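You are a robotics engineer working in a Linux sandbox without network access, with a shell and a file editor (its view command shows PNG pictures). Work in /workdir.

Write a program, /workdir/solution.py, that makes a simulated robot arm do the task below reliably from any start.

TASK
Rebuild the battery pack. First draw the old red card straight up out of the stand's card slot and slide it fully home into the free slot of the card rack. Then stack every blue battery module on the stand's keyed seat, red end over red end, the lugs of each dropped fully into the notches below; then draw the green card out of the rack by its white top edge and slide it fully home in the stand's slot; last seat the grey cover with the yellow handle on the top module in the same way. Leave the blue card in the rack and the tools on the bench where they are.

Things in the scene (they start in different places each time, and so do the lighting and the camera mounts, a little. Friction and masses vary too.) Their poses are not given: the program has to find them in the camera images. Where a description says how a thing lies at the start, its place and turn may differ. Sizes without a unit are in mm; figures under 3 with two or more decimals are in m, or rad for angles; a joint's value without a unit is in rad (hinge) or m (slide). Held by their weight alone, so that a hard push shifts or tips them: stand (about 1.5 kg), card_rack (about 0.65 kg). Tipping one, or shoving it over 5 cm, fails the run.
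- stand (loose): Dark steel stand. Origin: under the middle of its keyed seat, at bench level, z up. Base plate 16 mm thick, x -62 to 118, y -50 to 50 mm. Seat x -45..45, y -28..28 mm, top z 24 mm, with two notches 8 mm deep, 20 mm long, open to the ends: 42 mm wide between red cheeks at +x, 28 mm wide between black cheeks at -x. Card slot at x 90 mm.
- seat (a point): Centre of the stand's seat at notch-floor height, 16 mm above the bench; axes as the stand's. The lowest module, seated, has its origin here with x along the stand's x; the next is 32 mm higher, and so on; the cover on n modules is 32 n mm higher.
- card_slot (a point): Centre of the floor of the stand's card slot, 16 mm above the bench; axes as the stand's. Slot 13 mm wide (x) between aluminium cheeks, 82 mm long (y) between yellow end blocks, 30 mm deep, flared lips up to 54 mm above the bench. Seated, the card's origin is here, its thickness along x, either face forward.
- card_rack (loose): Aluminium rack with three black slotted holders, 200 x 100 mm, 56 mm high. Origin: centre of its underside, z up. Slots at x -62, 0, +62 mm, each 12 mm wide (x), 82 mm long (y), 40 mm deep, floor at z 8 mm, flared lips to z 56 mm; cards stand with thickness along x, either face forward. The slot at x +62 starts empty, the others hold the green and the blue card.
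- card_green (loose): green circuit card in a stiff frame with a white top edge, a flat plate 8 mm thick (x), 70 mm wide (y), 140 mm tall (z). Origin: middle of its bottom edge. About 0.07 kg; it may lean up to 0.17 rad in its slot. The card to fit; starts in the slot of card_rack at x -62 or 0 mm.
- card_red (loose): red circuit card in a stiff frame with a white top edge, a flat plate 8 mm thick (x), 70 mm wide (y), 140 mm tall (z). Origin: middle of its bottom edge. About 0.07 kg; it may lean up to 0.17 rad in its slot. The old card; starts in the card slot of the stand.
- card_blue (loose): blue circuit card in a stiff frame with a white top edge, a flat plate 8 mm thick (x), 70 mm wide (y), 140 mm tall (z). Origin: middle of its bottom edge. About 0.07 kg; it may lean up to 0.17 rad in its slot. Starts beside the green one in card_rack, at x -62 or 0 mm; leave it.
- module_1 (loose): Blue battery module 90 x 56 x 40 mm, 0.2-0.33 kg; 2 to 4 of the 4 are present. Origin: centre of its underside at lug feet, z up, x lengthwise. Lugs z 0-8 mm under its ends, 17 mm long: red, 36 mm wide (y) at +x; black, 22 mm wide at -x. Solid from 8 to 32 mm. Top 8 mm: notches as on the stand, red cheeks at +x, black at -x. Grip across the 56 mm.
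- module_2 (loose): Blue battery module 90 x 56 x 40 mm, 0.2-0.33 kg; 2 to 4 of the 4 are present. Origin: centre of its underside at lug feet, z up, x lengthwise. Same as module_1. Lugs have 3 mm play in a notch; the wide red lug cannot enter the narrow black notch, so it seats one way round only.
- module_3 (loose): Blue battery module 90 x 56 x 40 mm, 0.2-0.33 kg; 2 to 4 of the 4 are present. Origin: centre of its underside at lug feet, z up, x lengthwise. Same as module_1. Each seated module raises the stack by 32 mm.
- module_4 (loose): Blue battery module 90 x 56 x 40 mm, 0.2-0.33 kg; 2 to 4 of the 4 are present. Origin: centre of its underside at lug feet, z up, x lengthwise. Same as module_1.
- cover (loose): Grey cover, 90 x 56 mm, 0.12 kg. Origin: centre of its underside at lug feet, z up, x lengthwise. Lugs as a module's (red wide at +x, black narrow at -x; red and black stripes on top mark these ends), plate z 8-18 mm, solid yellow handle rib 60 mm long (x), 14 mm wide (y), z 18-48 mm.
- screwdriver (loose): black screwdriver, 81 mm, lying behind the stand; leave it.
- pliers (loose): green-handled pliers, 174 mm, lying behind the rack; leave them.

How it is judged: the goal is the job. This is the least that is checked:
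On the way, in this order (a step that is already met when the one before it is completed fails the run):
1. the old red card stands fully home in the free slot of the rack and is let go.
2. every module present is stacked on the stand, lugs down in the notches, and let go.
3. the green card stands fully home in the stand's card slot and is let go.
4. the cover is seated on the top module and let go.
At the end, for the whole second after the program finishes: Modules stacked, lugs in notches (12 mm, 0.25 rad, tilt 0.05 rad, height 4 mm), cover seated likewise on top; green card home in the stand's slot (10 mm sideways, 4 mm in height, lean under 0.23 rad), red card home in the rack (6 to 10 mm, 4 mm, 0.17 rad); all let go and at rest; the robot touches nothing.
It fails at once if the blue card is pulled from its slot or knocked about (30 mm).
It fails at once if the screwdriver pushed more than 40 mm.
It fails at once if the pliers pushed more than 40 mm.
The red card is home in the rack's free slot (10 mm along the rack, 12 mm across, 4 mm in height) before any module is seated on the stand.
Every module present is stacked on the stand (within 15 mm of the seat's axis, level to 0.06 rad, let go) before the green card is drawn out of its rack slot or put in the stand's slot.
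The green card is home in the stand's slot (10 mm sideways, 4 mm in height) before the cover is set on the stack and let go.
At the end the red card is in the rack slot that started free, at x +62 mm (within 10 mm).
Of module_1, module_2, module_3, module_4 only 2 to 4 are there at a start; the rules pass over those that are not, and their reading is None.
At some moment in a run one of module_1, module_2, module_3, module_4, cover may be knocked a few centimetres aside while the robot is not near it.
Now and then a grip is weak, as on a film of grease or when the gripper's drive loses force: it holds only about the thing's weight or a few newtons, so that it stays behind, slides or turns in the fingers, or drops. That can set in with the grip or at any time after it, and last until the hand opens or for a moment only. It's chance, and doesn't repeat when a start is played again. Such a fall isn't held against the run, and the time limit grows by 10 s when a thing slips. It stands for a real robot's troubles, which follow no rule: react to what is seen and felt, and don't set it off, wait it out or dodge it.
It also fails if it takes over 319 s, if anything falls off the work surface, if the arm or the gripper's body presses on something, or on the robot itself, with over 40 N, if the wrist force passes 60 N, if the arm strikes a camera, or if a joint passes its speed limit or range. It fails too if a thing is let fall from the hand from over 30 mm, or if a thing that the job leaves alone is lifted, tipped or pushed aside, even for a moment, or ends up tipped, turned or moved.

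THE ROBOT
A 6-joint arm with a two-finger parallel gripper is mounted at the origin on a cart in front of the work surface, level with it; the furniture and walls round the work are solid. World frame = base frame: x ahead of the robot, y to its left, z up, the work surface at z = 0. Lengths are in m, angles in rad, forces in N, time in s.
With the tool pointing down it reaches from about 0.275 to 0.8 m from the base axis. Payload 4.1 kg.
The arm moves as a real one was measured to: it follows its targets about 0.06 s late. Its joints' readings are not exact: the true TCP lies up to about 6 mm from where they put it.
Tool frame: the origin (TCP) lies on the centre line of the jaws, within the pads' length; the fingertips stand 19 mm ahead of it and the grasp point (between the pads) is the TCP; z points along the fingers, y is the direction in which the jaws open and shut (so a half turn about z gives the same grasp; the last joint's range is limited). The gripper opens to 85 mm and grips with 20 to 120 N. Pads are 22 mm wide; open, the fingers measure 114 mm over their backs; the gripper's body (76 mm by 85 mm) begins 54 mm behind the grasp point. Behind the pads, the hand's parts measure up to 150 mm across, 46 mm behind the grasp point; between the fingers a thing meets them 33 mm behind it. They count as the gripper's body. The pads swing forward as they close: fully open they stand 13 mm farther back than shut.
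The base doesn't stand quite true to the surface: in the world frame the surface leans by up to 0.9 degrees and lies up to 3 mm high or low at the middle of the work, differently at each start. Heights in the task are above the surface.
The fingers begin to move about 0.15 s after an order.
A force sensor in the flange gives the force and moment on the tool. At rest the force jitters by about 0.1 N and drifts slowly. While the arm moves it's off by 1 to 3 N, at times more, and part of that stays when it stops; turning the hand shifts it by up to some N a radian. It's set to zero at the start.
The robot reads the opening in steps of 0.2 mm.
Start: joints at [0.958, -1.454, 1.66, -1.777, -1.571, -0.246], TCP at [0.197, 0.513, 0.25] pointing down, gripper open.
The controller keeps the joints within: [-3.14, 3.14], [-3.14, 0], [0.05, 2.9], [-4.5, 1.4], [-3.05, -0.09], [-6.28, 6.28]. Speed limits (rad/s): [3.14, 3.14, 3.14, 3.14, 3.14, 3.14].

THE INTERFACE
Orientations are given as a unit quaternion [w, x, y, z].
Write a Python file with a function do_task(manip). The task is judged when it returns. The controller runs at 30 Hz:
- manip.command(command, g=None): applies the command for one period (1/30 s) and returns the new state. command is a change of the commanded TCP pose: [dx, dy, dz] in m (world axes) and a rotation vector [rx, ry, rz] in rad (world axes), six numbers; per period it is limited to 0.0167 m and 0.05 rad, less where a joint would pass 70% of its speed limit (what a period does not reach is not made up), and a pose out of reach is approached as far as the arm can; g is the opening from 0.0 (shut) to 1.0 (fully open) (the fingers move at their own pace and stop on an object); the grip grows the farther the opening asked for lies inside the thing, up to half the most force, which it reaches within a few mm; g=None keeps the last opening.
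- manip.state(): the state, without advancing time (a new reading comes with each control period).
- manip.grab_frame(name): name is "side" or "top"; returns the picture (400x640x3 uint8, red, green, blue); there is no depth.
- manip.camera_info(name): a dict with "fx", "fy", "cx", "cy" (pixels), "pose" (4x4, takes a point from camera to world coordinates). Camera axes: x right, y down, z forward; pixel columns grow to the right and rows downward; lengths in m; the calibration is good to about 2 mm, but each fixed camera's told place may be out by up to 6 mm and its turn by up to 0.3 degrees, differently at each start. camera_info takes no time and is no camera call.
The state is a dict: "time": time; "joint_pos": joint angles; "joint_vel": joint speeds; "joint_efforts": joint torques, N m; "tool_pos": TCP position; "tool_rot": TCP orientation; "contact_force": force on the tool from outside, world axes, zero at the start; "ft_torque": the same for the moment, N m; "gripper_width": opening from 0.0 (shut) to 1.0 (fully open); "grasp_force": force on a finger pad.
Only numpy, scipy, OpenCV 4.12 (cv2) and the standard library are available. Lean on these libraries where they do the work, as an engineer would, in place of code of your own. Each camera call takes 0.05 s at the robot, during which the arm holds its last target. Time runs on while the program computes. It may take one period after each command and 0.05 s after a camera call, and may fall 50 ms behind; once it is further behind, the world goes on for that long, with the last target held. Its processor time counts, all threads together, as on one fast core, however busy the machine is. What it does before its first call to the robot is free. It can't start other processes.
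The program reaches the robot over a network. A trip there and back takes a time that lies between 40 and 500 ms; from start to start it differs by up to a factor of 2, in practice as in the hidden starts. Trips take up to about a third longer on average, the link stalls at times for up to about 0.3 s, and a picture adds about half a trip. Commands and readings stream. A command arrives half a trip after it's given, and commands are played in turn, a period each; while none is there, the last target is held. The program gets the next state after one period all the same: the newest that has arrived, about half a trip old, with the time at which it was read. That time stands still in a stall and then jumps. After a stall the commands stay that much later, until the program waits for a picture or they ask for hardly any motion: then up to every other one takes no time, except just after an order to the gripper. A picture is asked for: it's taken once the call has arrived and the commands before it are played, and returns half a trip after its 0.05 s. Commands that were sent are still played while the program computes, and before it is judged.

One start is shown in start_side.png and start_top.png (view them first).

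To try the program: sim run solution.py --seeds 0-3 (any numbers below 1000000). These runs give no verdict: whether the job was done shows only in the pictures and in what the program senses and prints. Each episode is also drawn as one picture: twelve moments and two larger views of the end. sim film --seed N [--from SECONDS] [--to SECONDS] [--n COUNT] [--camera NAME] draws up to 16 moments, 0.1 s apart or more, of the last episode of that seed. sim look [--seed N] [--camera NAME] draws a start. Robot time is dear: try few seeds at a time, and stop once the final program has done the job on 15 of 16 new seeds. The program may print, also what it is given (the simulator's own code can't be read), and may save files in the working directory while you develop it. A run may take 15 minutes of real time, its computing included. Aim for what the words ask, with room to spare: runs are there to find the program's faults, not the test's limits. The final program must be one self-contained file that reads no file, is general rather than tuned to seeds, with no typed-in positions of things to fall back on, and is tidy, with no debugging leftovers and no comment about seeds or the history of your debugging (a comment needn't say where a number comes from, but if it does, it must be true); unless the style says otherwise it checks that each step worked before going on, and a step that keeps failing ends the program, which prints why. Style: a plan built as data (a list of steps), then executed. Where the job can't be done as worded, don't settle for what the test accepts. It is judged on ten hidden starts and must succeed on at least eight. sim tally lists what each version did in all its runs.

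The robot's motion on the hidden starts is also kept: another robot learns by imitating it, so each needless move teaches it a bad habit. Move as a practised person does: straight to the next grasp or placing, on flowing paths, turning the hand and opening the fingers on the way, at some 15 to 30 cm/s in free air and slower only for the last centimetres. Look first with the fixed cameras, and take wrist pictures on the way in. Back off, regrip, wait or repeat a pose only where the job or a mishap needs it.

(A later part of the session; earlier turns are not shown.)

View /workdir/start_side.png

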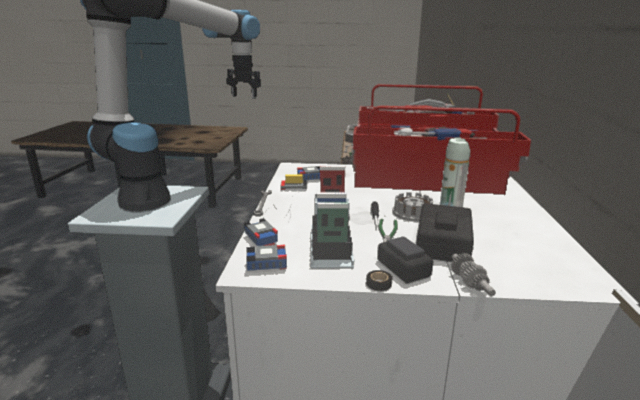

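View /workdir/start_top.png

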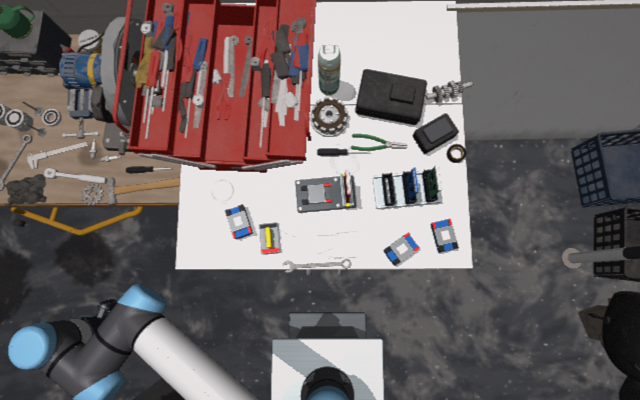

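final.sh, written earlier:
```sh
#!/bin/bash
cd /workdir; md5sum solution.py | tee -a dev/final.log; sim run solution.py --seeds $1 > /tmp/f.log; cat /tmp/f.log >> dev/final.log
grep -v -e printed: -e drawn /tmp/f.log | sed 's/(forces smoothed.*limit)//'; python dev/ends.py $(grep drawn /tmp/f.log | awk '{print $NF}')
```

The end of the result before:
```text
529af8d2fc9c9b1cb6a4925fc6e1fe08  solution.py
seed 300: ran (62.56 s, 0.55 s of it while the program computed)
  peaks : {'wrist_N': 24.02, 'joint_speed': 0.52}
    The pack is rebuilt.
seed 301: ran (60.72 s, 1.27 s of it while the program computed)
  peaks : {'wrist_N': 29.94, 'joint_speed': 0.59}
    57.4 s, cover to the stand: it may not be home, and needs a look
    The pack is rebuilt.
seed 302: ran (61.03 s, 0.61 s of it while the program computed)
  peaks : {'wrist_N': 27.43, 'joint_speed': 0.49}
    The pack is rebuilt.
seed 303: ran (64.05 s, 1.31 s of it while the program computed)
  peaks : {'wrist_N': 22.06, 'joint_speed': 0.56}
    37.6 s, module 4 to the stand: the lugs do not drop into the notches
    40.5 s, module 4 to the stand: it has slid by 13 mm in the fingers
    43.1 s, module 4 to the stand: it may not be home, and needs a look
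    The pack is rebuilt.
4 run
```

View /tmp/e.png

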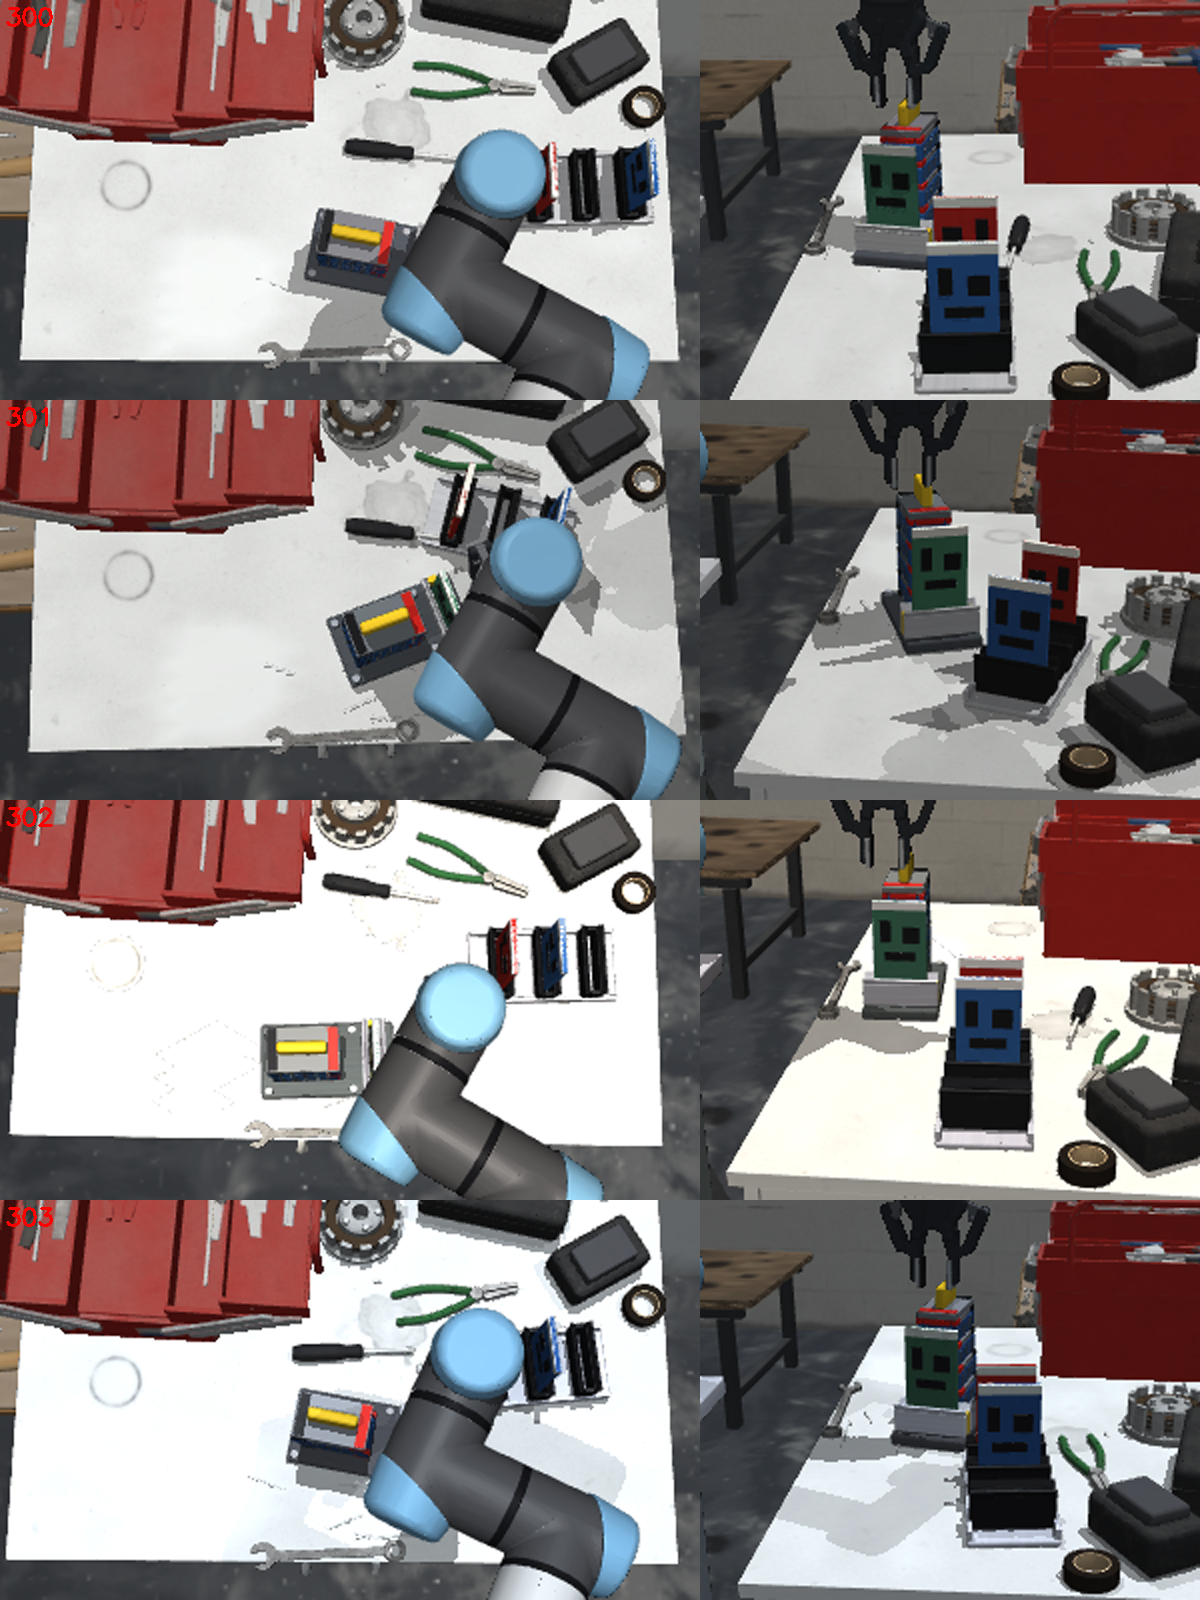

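```bash
cd /workdir && dev/final.sh 304-307
```

View /tmp/e.png

```text
529af8d2fc9c9b1cb6a4925fc6e1fe08  solution.py
seed 304: ran (53.68 s, 0.49 s of it while the program computed)
  peaks : {'wrist_N': 22.43, 'joint_speed': 0.44}
    The pack is rebuilt.
seed 305: ran (69.69 s, 1.7 s of it while the program computed)
  peaks : {'wrist_N': 22.31, 'joint_speed': 0.59}
    The pack is rebuilt.
seed 306: ran (49.24 s, 0.46 s of it while the program computed)
  peaks : {'wrist_N': 27.16, 'joint_speed': 0.52}
    The pack is rebuilt.
seed 307: ran (62.0 s, 0.8 s of it while the program computed)
  peaks : {'wrist_N': 22.29, 'joint_speed': 0.59}
    38.8 s, green card to the stand: the grip weakened
    41.9 s, green card to the stand: the grip weakened
    The pack is rebuilt.
4 run
```

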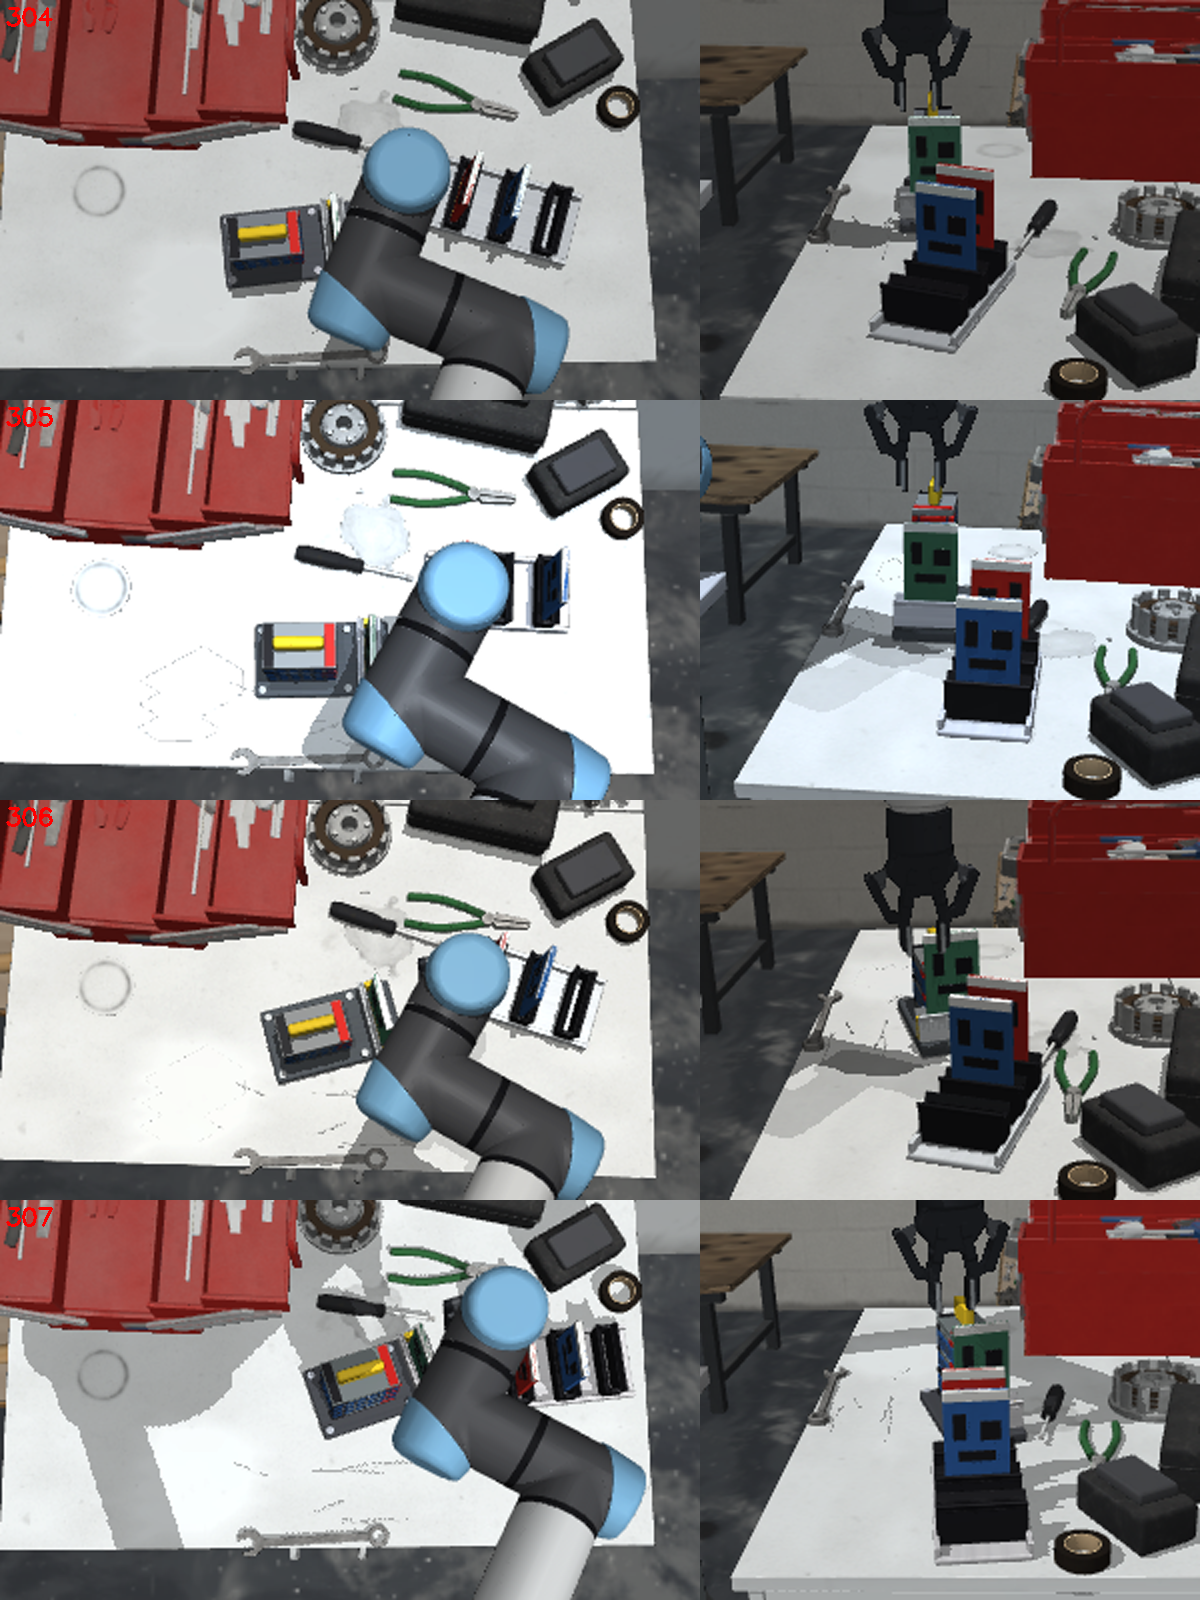

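```bash
cd /workdir && dev/final.sh 308-311
```

View /tmp/e.png

```text
529af8d2fc9c9b1cb6a4925fc6e1fe08  solution.py
seed 308: ran (53.27 s, 0.51 s of it while the program computed)
  peaks : {'wrist_N': 18.97, 'joint_speed': 0.44}
    The pack is rebuilt.
seed 309: ran (49.63 s, 0.6 s of it while the program computed)
  peaks : {'wrist_N': 23.54, 'joint_speed': 0.54}
    41.1 s, cover to the stand: the lugs do not drop into the notches
    The pack is rebuilt.
seed 310: ran (65.11 s, 1.27 s of it while the program computed)
  peaks : {'wrist_N': 27.79, 'joint_speed': 0.51}
    20.6 s, module 1 to the stand: the grip weakened
    33.2 s, module 4 to the stand: it has slid by 5 mm in the fingers
    36.3 s, module 4 to the stand: it may not be home, and needs a look
    The pack is rebuilt.
seed 311: ran (61.14 s, 0.71 s of it while the program computed)
  peaks : {'wrist_N': 30.06, 'joint_speed': 0.44}
    37.3 s, module 4 to the stand: the lugs do not drop into the notches
    The pack is rebuilt.
4 run
```

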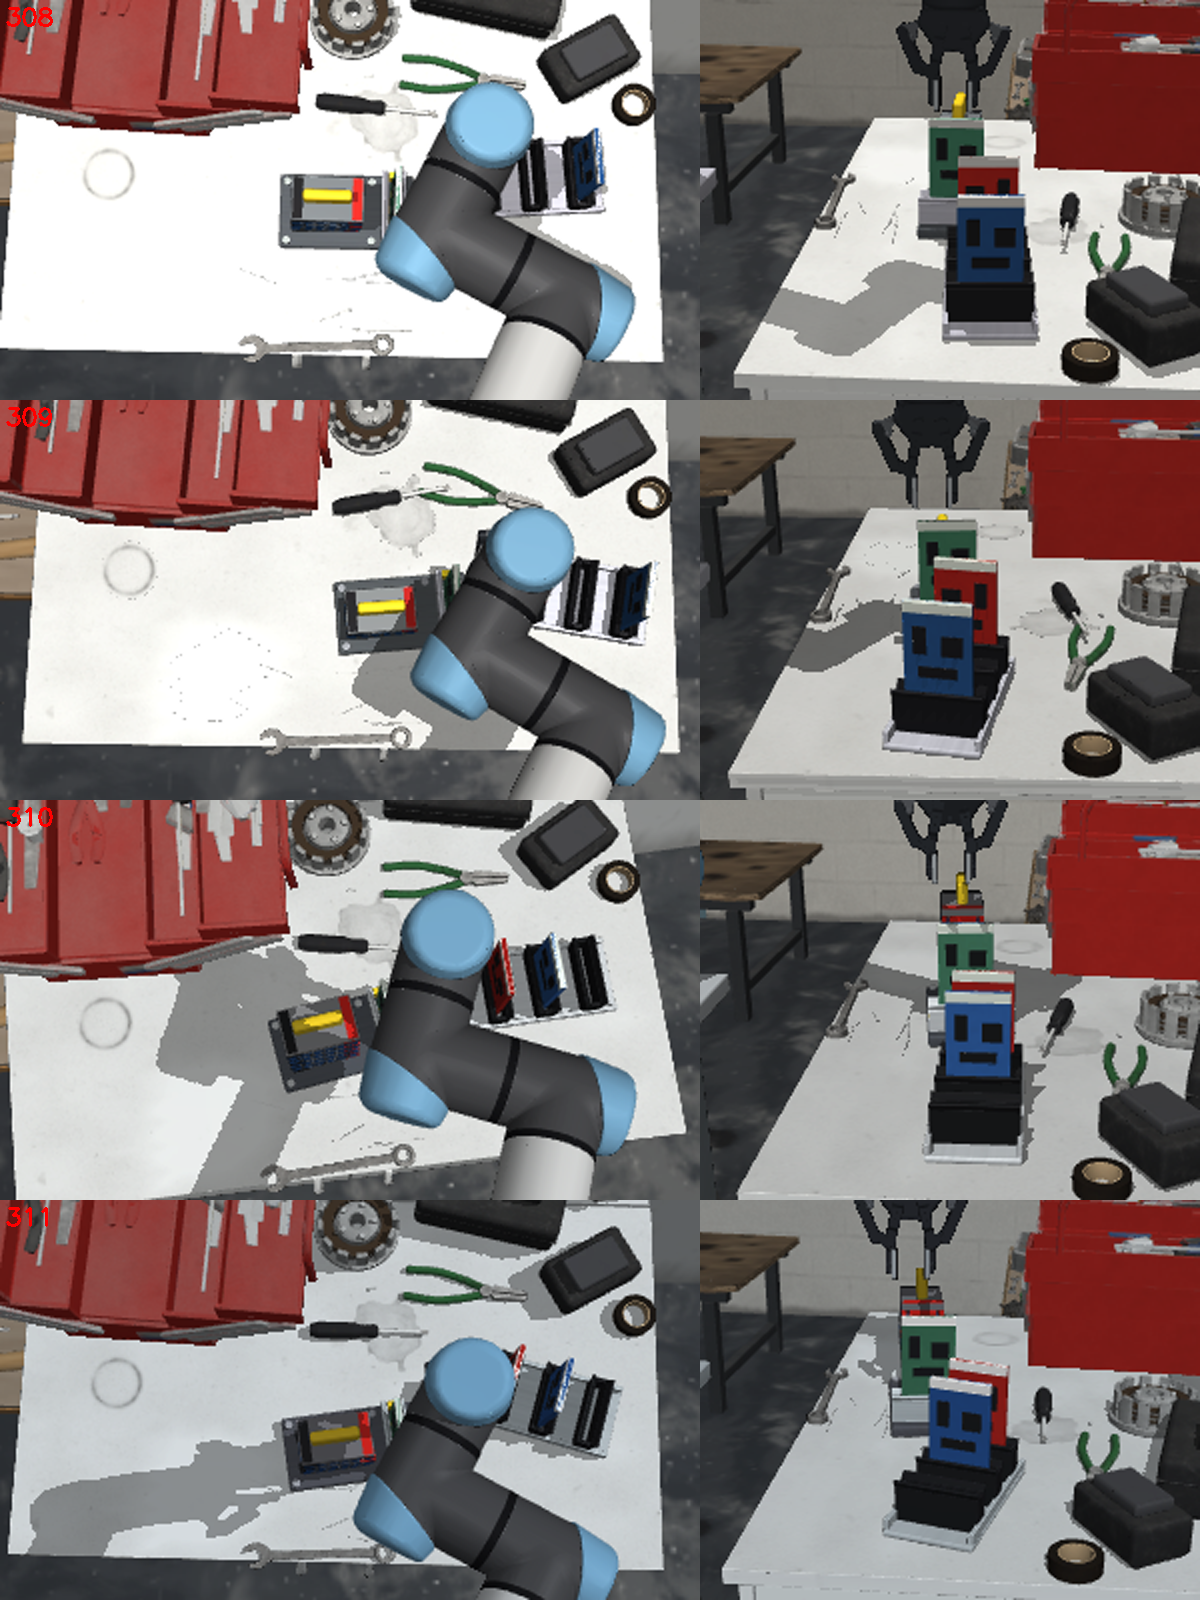

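```bash
cd /workdir && for a in "311 32.6 34.6" "309 36.0 38.0"; do set -- $a; cp $(sim film --seed $1 --from $2 --to $3 --n 4 --camera top | awk '{print $2}') /tmp/k_$1.png; done; python - <<'EOF'
import cv2,numpy as np
o=[]
for s in(311,309):
    im=cv2.imread(f'/tmp/k_{s}.png'); print(im.shape); o.append(im)
cv2.imwrite('/tmp/a.png',np.vstack(o))
EOF
```

View /tmp/a.png

```text
(900, 1200, 3)
(900, 1200, 3)
```

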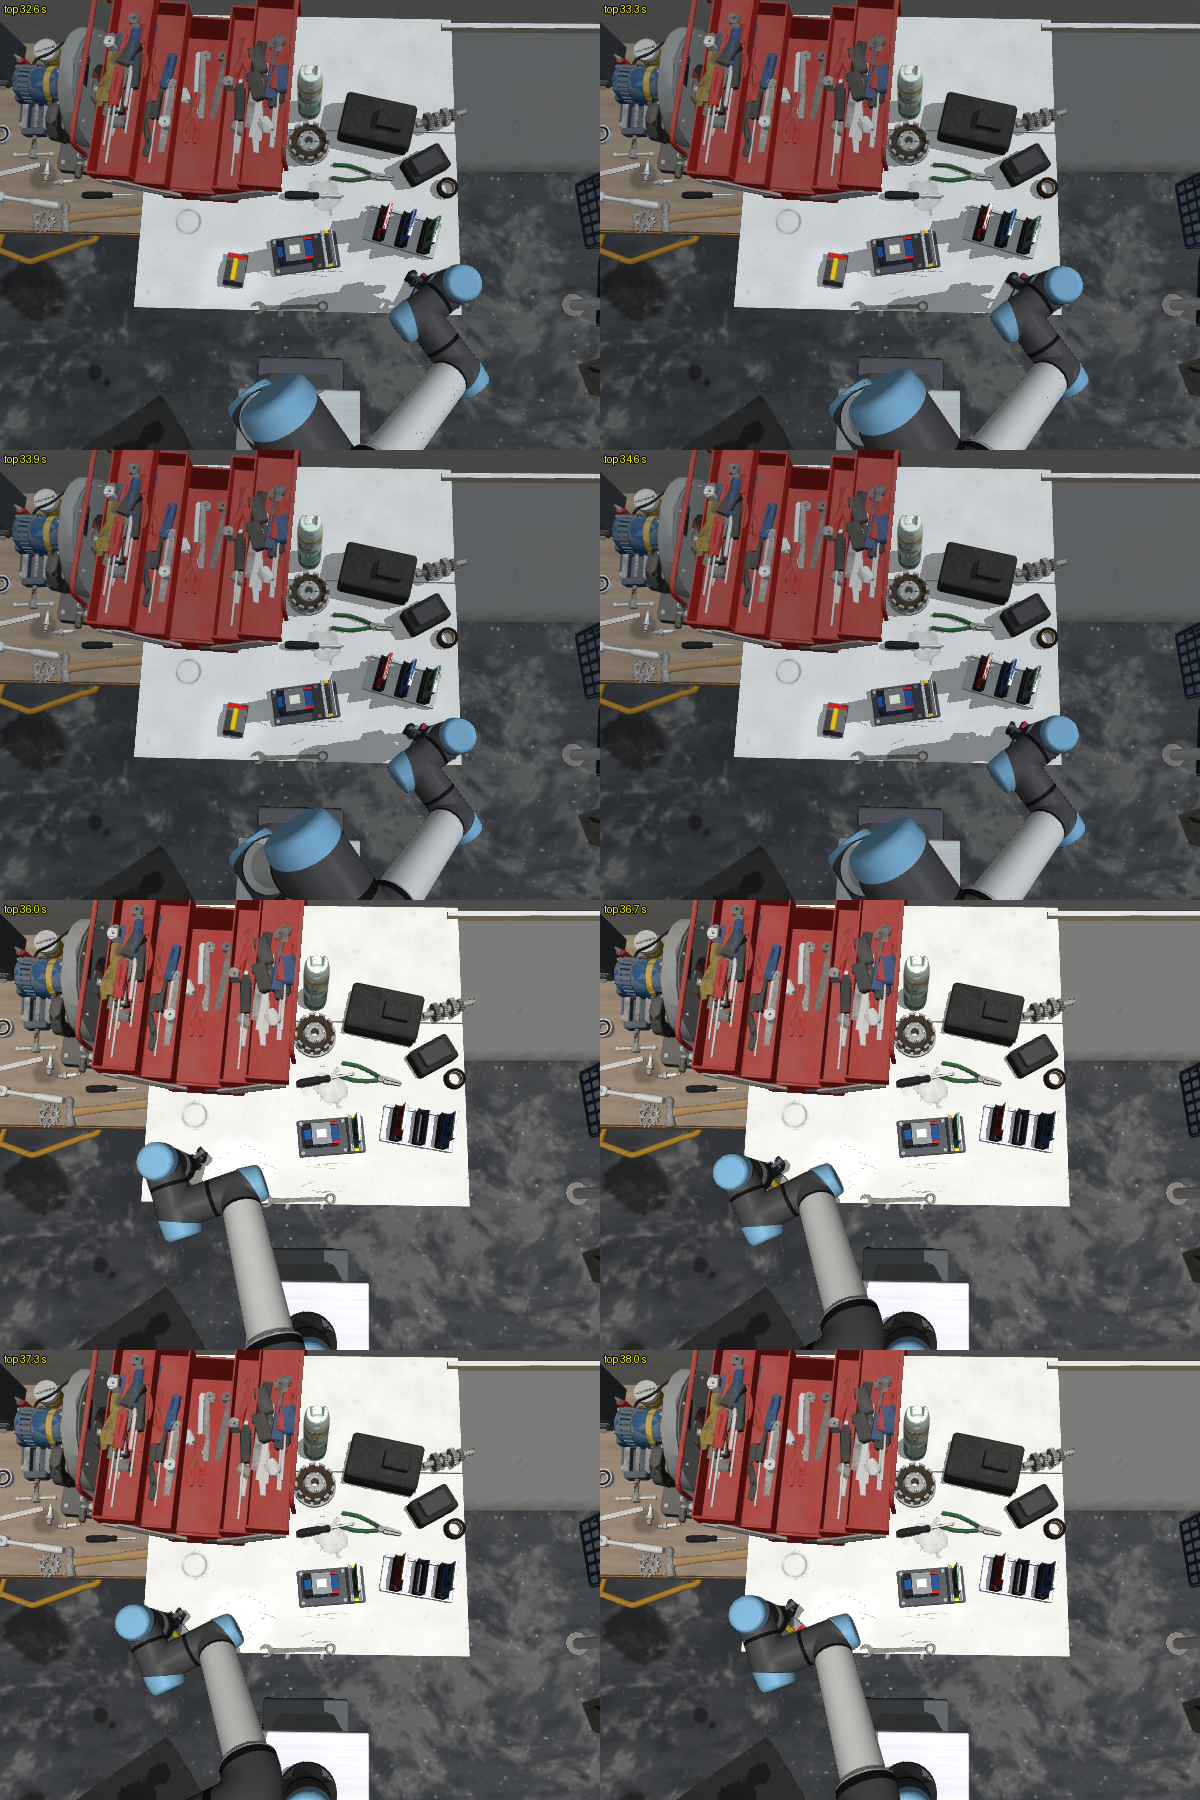

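```bash
cd /workdir && for a in "311 34.6 39.1" "309 38.0 42.8"; do set -- $a; cp $(sim film --seed $1 --from $2 --to $3 --n 4 --camera top | awk '{print $2}') /tmp/k_$1.png;  done; cp $(sim film --seed 311 --from 36.3 --to 37.5 --n 4 --camera side | awk '{print $2}') /tmp/s.png; python - <<'EOF'
import cv2,numpy as np
o=[]
for s,(x,y) in[(311,(260,215)),(309,(285,200))]:
    im=cv2.imread(f'/tmp/k_{s}.png'); o.append(np.hstack([cv2.resize(im[r+y:r+y+70,c+x:c+x+80],None,fx=5,fy=5,interpolation=cv2.INTER_CUBIC) for r in(0,450) for c in(0,600)]))
im=cv2.imread('/tmp/s.png'); o.append(np.hstack([cv2.resize(im[r+140:r+240,c+220:c+300],None,fx=5,fy=5,interpolation=cv2.INTER_CUBIC) for r in(0,450) for c in(0,600)]))
cv2.imwrite('/tmp/a.png',np.vstack(o))
EOF
```

View /tmp/a.png

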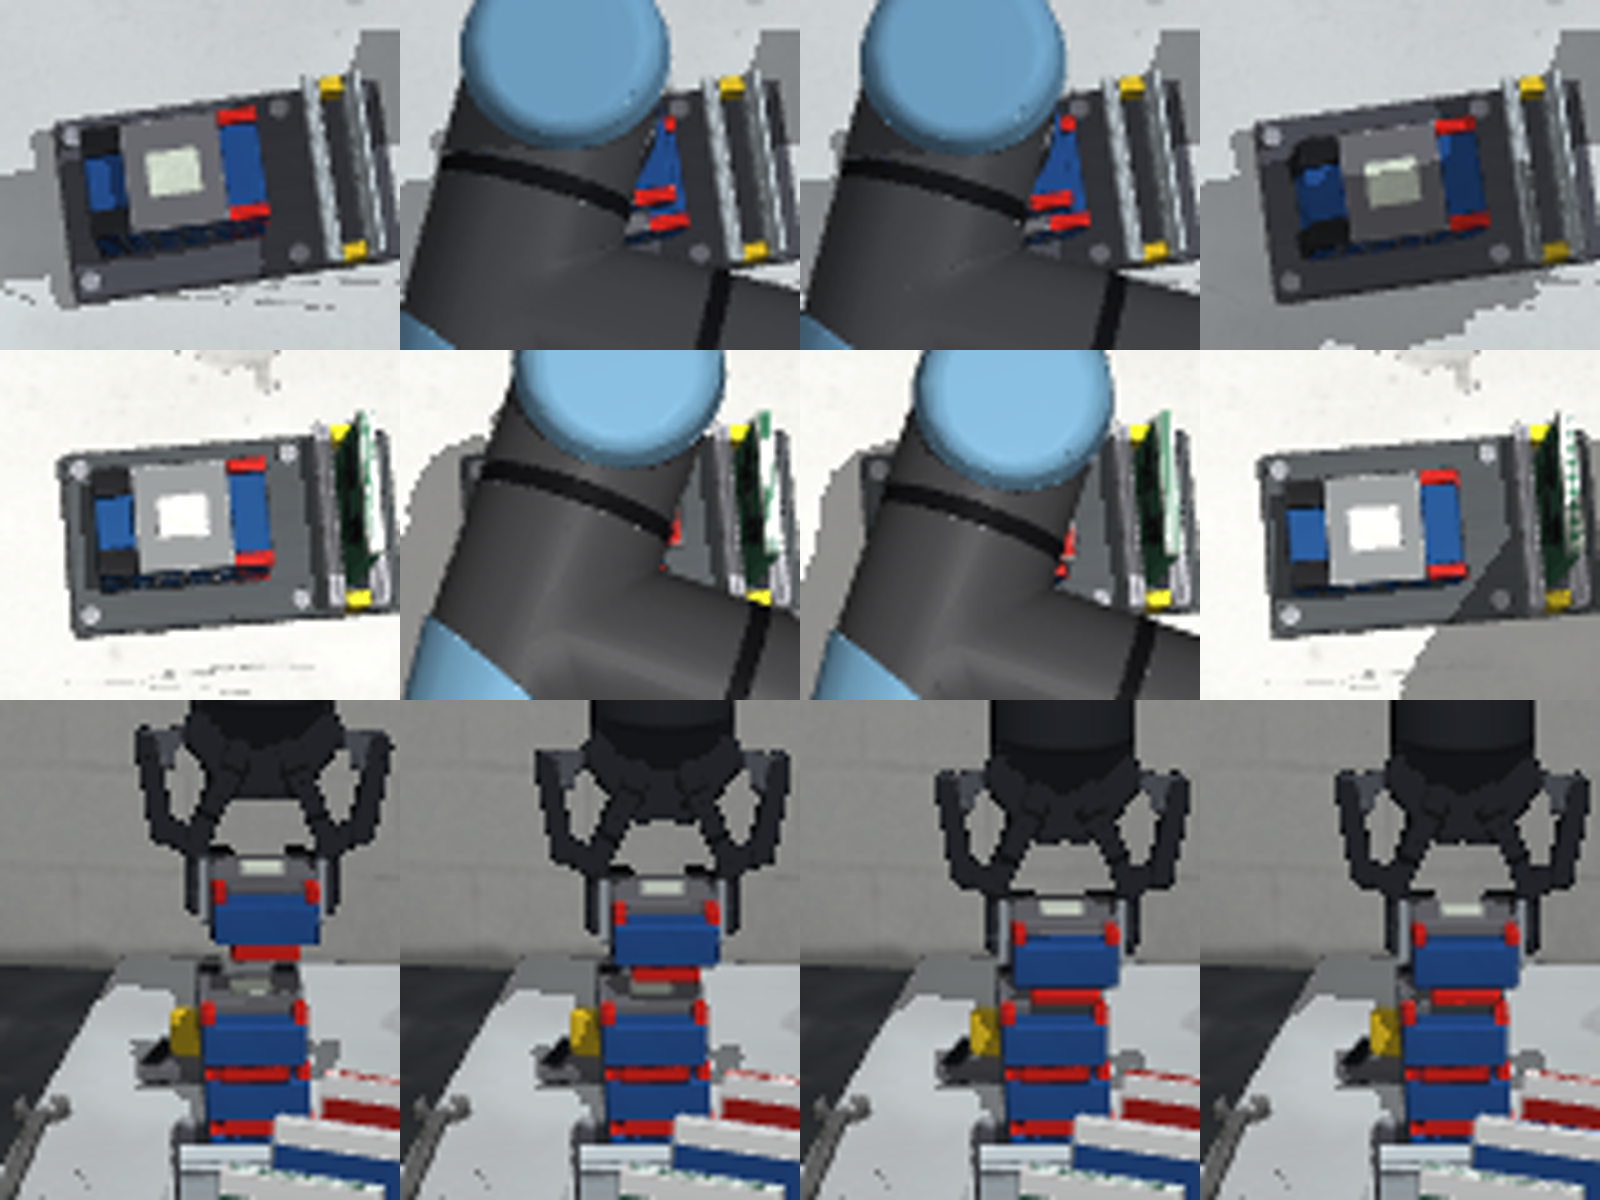

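```bash
cd /workdir && dev/final.sh 312-315; sim tally | tail -8
```

View /tmp/e.png

```text
529af8d2fc9c9b1cb6a4925fc6e1fe08  solution.py
seed 312: ran (63.15 s, 0.78 s of it while the program computed)
  peaks : {'wrist_N': 18.4, 'joint_speed': 0.59}
    20.4 s, module 2 to the stand: the grip weakened
    The pack is rebuilt.
seed 313: ran (68.88 s, 1.06 s of it while the program computed)
  peaks : {'wrist_N': 21.32, 'joint_speed': 0.44}
    16.7 s, module 2 to the stand: the lugs do not drop into the notches
    20.2 s, module 2 to the stand: it has slid by 8 mm in the fingers
    23.6 s, module 2 to the stand: it may not be home, and needs a look
    The pack is rebuilt.
seed 314: ran (45.08 s, 0.61 s of it while the program computed)
  peaks : {'wrist_N': 19.63, 'joint_speed': 0.52}
    19.5 s, module 2 to the stand: the grip weakened
    The pack is rebuilt.
seed 315: ran (51.39 s, 0.6 s of it while the program computed)
  peaks : {'wrist_N': 17.17, 'joint_speed': 0.58}
    The pack is rebuilt.
4 run
version 9, dev/alt.py: 1 runs, on seeds 9; peak wrist force 22 N, highest fall 0 mm, largest shift of a thing to be left alone 0 mm
version 10, dev/fault.py: 4 runs, on seeds 0-3; peak wrist force 31 N, highest fall 23 mm, largest shift of a thing to be left alone 2 mm
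version 11, solution.py: 4 runs, on seeds 100-103; peak wrist force 26 N, highest fall 0 mm, largest shift of a thing to be left alone 0 mm
version 12, solution.py: 8 runs, on seeds 104-111; peak wrist force 42 N, highest fall 0 mm, largest shift of a thing to be left alone 0 mm
version 13, solution.py: 12 runs, on seeds 200-211; peak wrist force 35 N, highest fall 678 mm, largest shift of a thing to be left alone 1 mm
version 14, dev/touch.py: 3 runs, on seeds 202,204,208; peak wrist force 22 N, highest fall 0 mm, largest shift of a thing to be left alone 1 mm
version 15, dev/fault.py: 2 runs, on seeds 5,9; peak wrist force 28 N, highest fall 2 mm, largest shift of a thing to be left alone 0 mm
version 16, solution.py as it stands: 16 runs, on seeds 300-315; peak wrist force 30 N, highest fall 0 mm, largest shift of a thing to be left alone 1 mm
```

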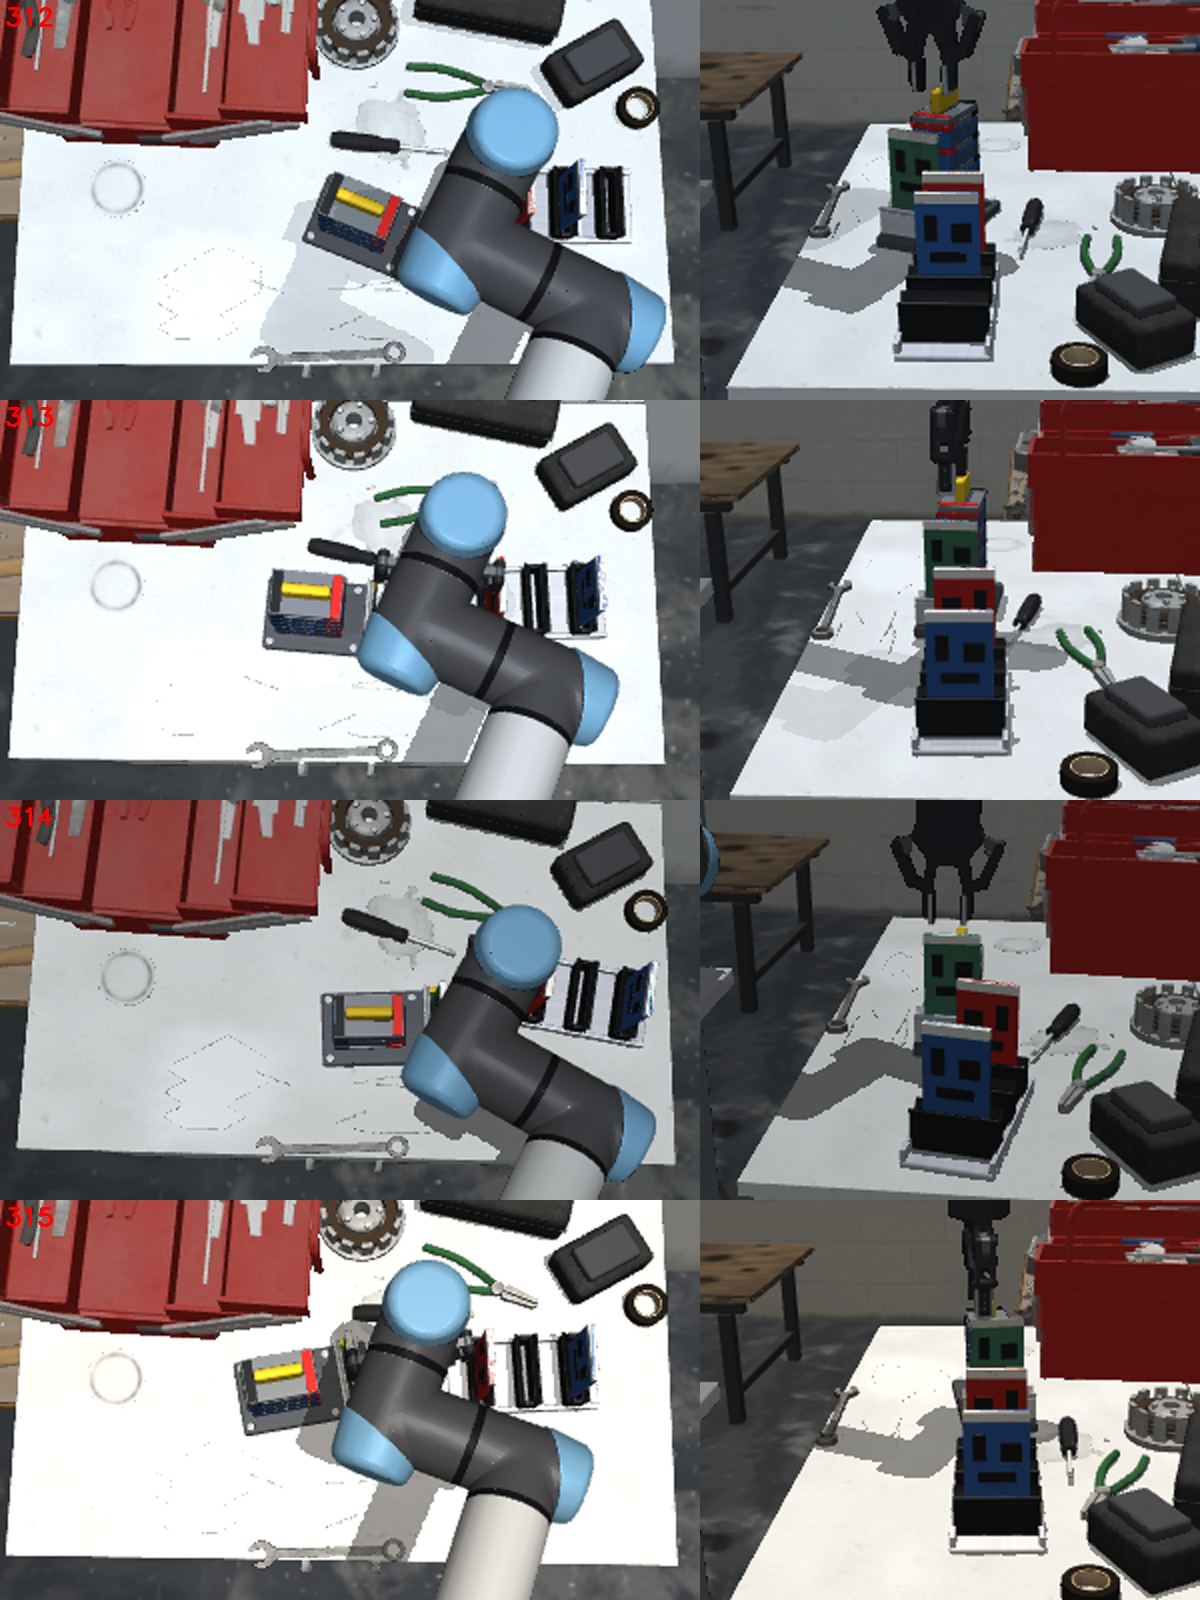

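```bash
cd /workdir && md5sum solution.py; wc -l solution.py; grep -n -i -E "seed|debug|todo|open\(|pickle|imwrite|^import|^from" solution.py; grep -n "#" solution.py | grep -v -e "# --"; sed -n '/^def make_plan/,/^# ---/p;/^def do_task/,$p' solution.py
```

```text
529af8d2fc9c9b1cb6a4925fc6e1fe08  solution.py
1535 solution.py
7:from dataclasses import dataclass
8:from functools import cache
9:from itertools import product
11:import cv2
12:import numpy as np
13:from scipy import fft
14:from scipy.ndimage import map_coordinates
15:from scipy.optimize import least_squares
16:from scipy.spatial import ConvexHull
17:from scipy.spatial.transform import Rotation
121:    OVERDRAW = np.array([-.3, .3, -.3, .3, 0, 0]) * MM      # by which a filled polygon comes out too large
131:        self.drawn = np.array([np.arange(6) < (2 if box[6] == 'chip' else 6) for box in boxes])     # chips show on x faces only
184:IN_SLOT = {model: card_model(colour, 38, 14) for colour, model in CARD.items()}     # what shows of it, with room to lean
226:FINE = 4        # rendered samples across a pixel
361:CELL, MAP_SHAPE, MAP_CORNER = 4 * MM, (128, 288), (.27, -.576)       # a map of what the arm can reach
404:CAP_TOP, BAND_TOP, BAND_BOTTOM = 53, -53.1, -98.7        # heights above the wrist's centre
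454:JOINT_OFFSETS = np.array([-6.1, -1., 3.6, -10., -.5, 0.]) * 1e-3       # estimated from pictures of the wrist and from touches
539:    turn: float         # of the hand's x axis from the thing's
540:    width: float        # of the thing between the pads
541:    heights: tuple      # of the grasp point above the thing's origin
542:    shifts: tuple       # of the grasp point along the hand's x axis
543:    openings: tuple     # to come in with
546:# The second grips are for when something stands close beside: a module is then held by the block
547:# between its notches, the cover by the ends of its handle.
558:TOOLBOX_MARGIN = 30 * MM        # its trays overhang its foot by some 20 mm
559:IN_VIEW = .75       # the share of a thing that must show for it to be measured
567:    holder: 'Thing' = None      # the stand or the rack, while the thing is properly seated on it or home in it
568:    lost: bool = False          # its pose is only a guess
569:    askew: bool = False         # it rests on something, at a height and a tilt that are only roughly known
921:        home = abs(x[0]) < 9 * MM and abs(x[1]) < 9 * MM and abs(x[2]) < .06     # from the side, a lean looks like a change of height
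946:TRAVEL, RISE, DESCEND, INSERT, CREEP = .28, .16, .11, .06, .02      # m/s
947:TURN_SPEED = 1.35               # rad/s
949:LEAD = 1.8 * MM                 # how far the target may run ahead of the arm while feeling: this bounds the force
966:        self.gripped = None         # the opening at which the load was gripped
1047:                usual = self.force      # the readings still show the last touch
1048:            usual = usual + .1 * (self.force - usual)       # the sensor's offset wanders as the hand turns
1089:CENTRING = np.array([.6 * MM, .6 * MM, .008])       # how much of the lugs' play (x, y, yaw) goes to centring the stack
1136:RELEASE = 18 * MM       # by which the fingers open to let go
1137:DOUBTFUL = 10 * MM      # with this much doubt about how low a module hangs, a touch does not prove it seated
1154:    yaw: float              # the hand's, unwrapped
1157:    blocked: float = 0.     # the height above the grasp at which the hand may meet something on its way down
1166:        self.spots = []         # where the modules and the cover stood on the bench at first
1167:        self.width = None       # of the held thing, between the pads
1168:        self.hold = None        # its pose in the hand
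1169:        self.origin = None      # its pose and its holder before it was gripped
1375:        return max(abs(drop), 0. if arm.grips_firmly else 4 * MM)      # a near end that looks higher means a far end that is lower
def make_plan(scene):
    """Modules near the stand go first, while the stack is still too low to be in the hand's way."""
    modules = sorted(scene.modules, key=lambda module: np.linalg.norm(module.centre - scene.stand.centre))
    stack = [Step(thing, scene.stand, raised(SEAT, level * STACK_PITCH), below)
             for level, (thing, below) in enumerate(zip([*modules, scene.cover], [None, *modules]))]
    return [Step(scene.red, scene.rack, SLOTS[RACK][2]), *stack[:-1], Step(scene.green, scene.stand, SLOTS[STAND][0]), stack[-1]]


# ---------------------------------------------------------------- carrying it out
def do_task(manip):
    for model in (MODULE, COVER, STAND, RACK):
        templates(model)
    try:
        Job(manip).run()
    except Failure as failure:
        print(f'Stopped: {failure}.')
    else:
        print('The pack is rebuilt.')
```

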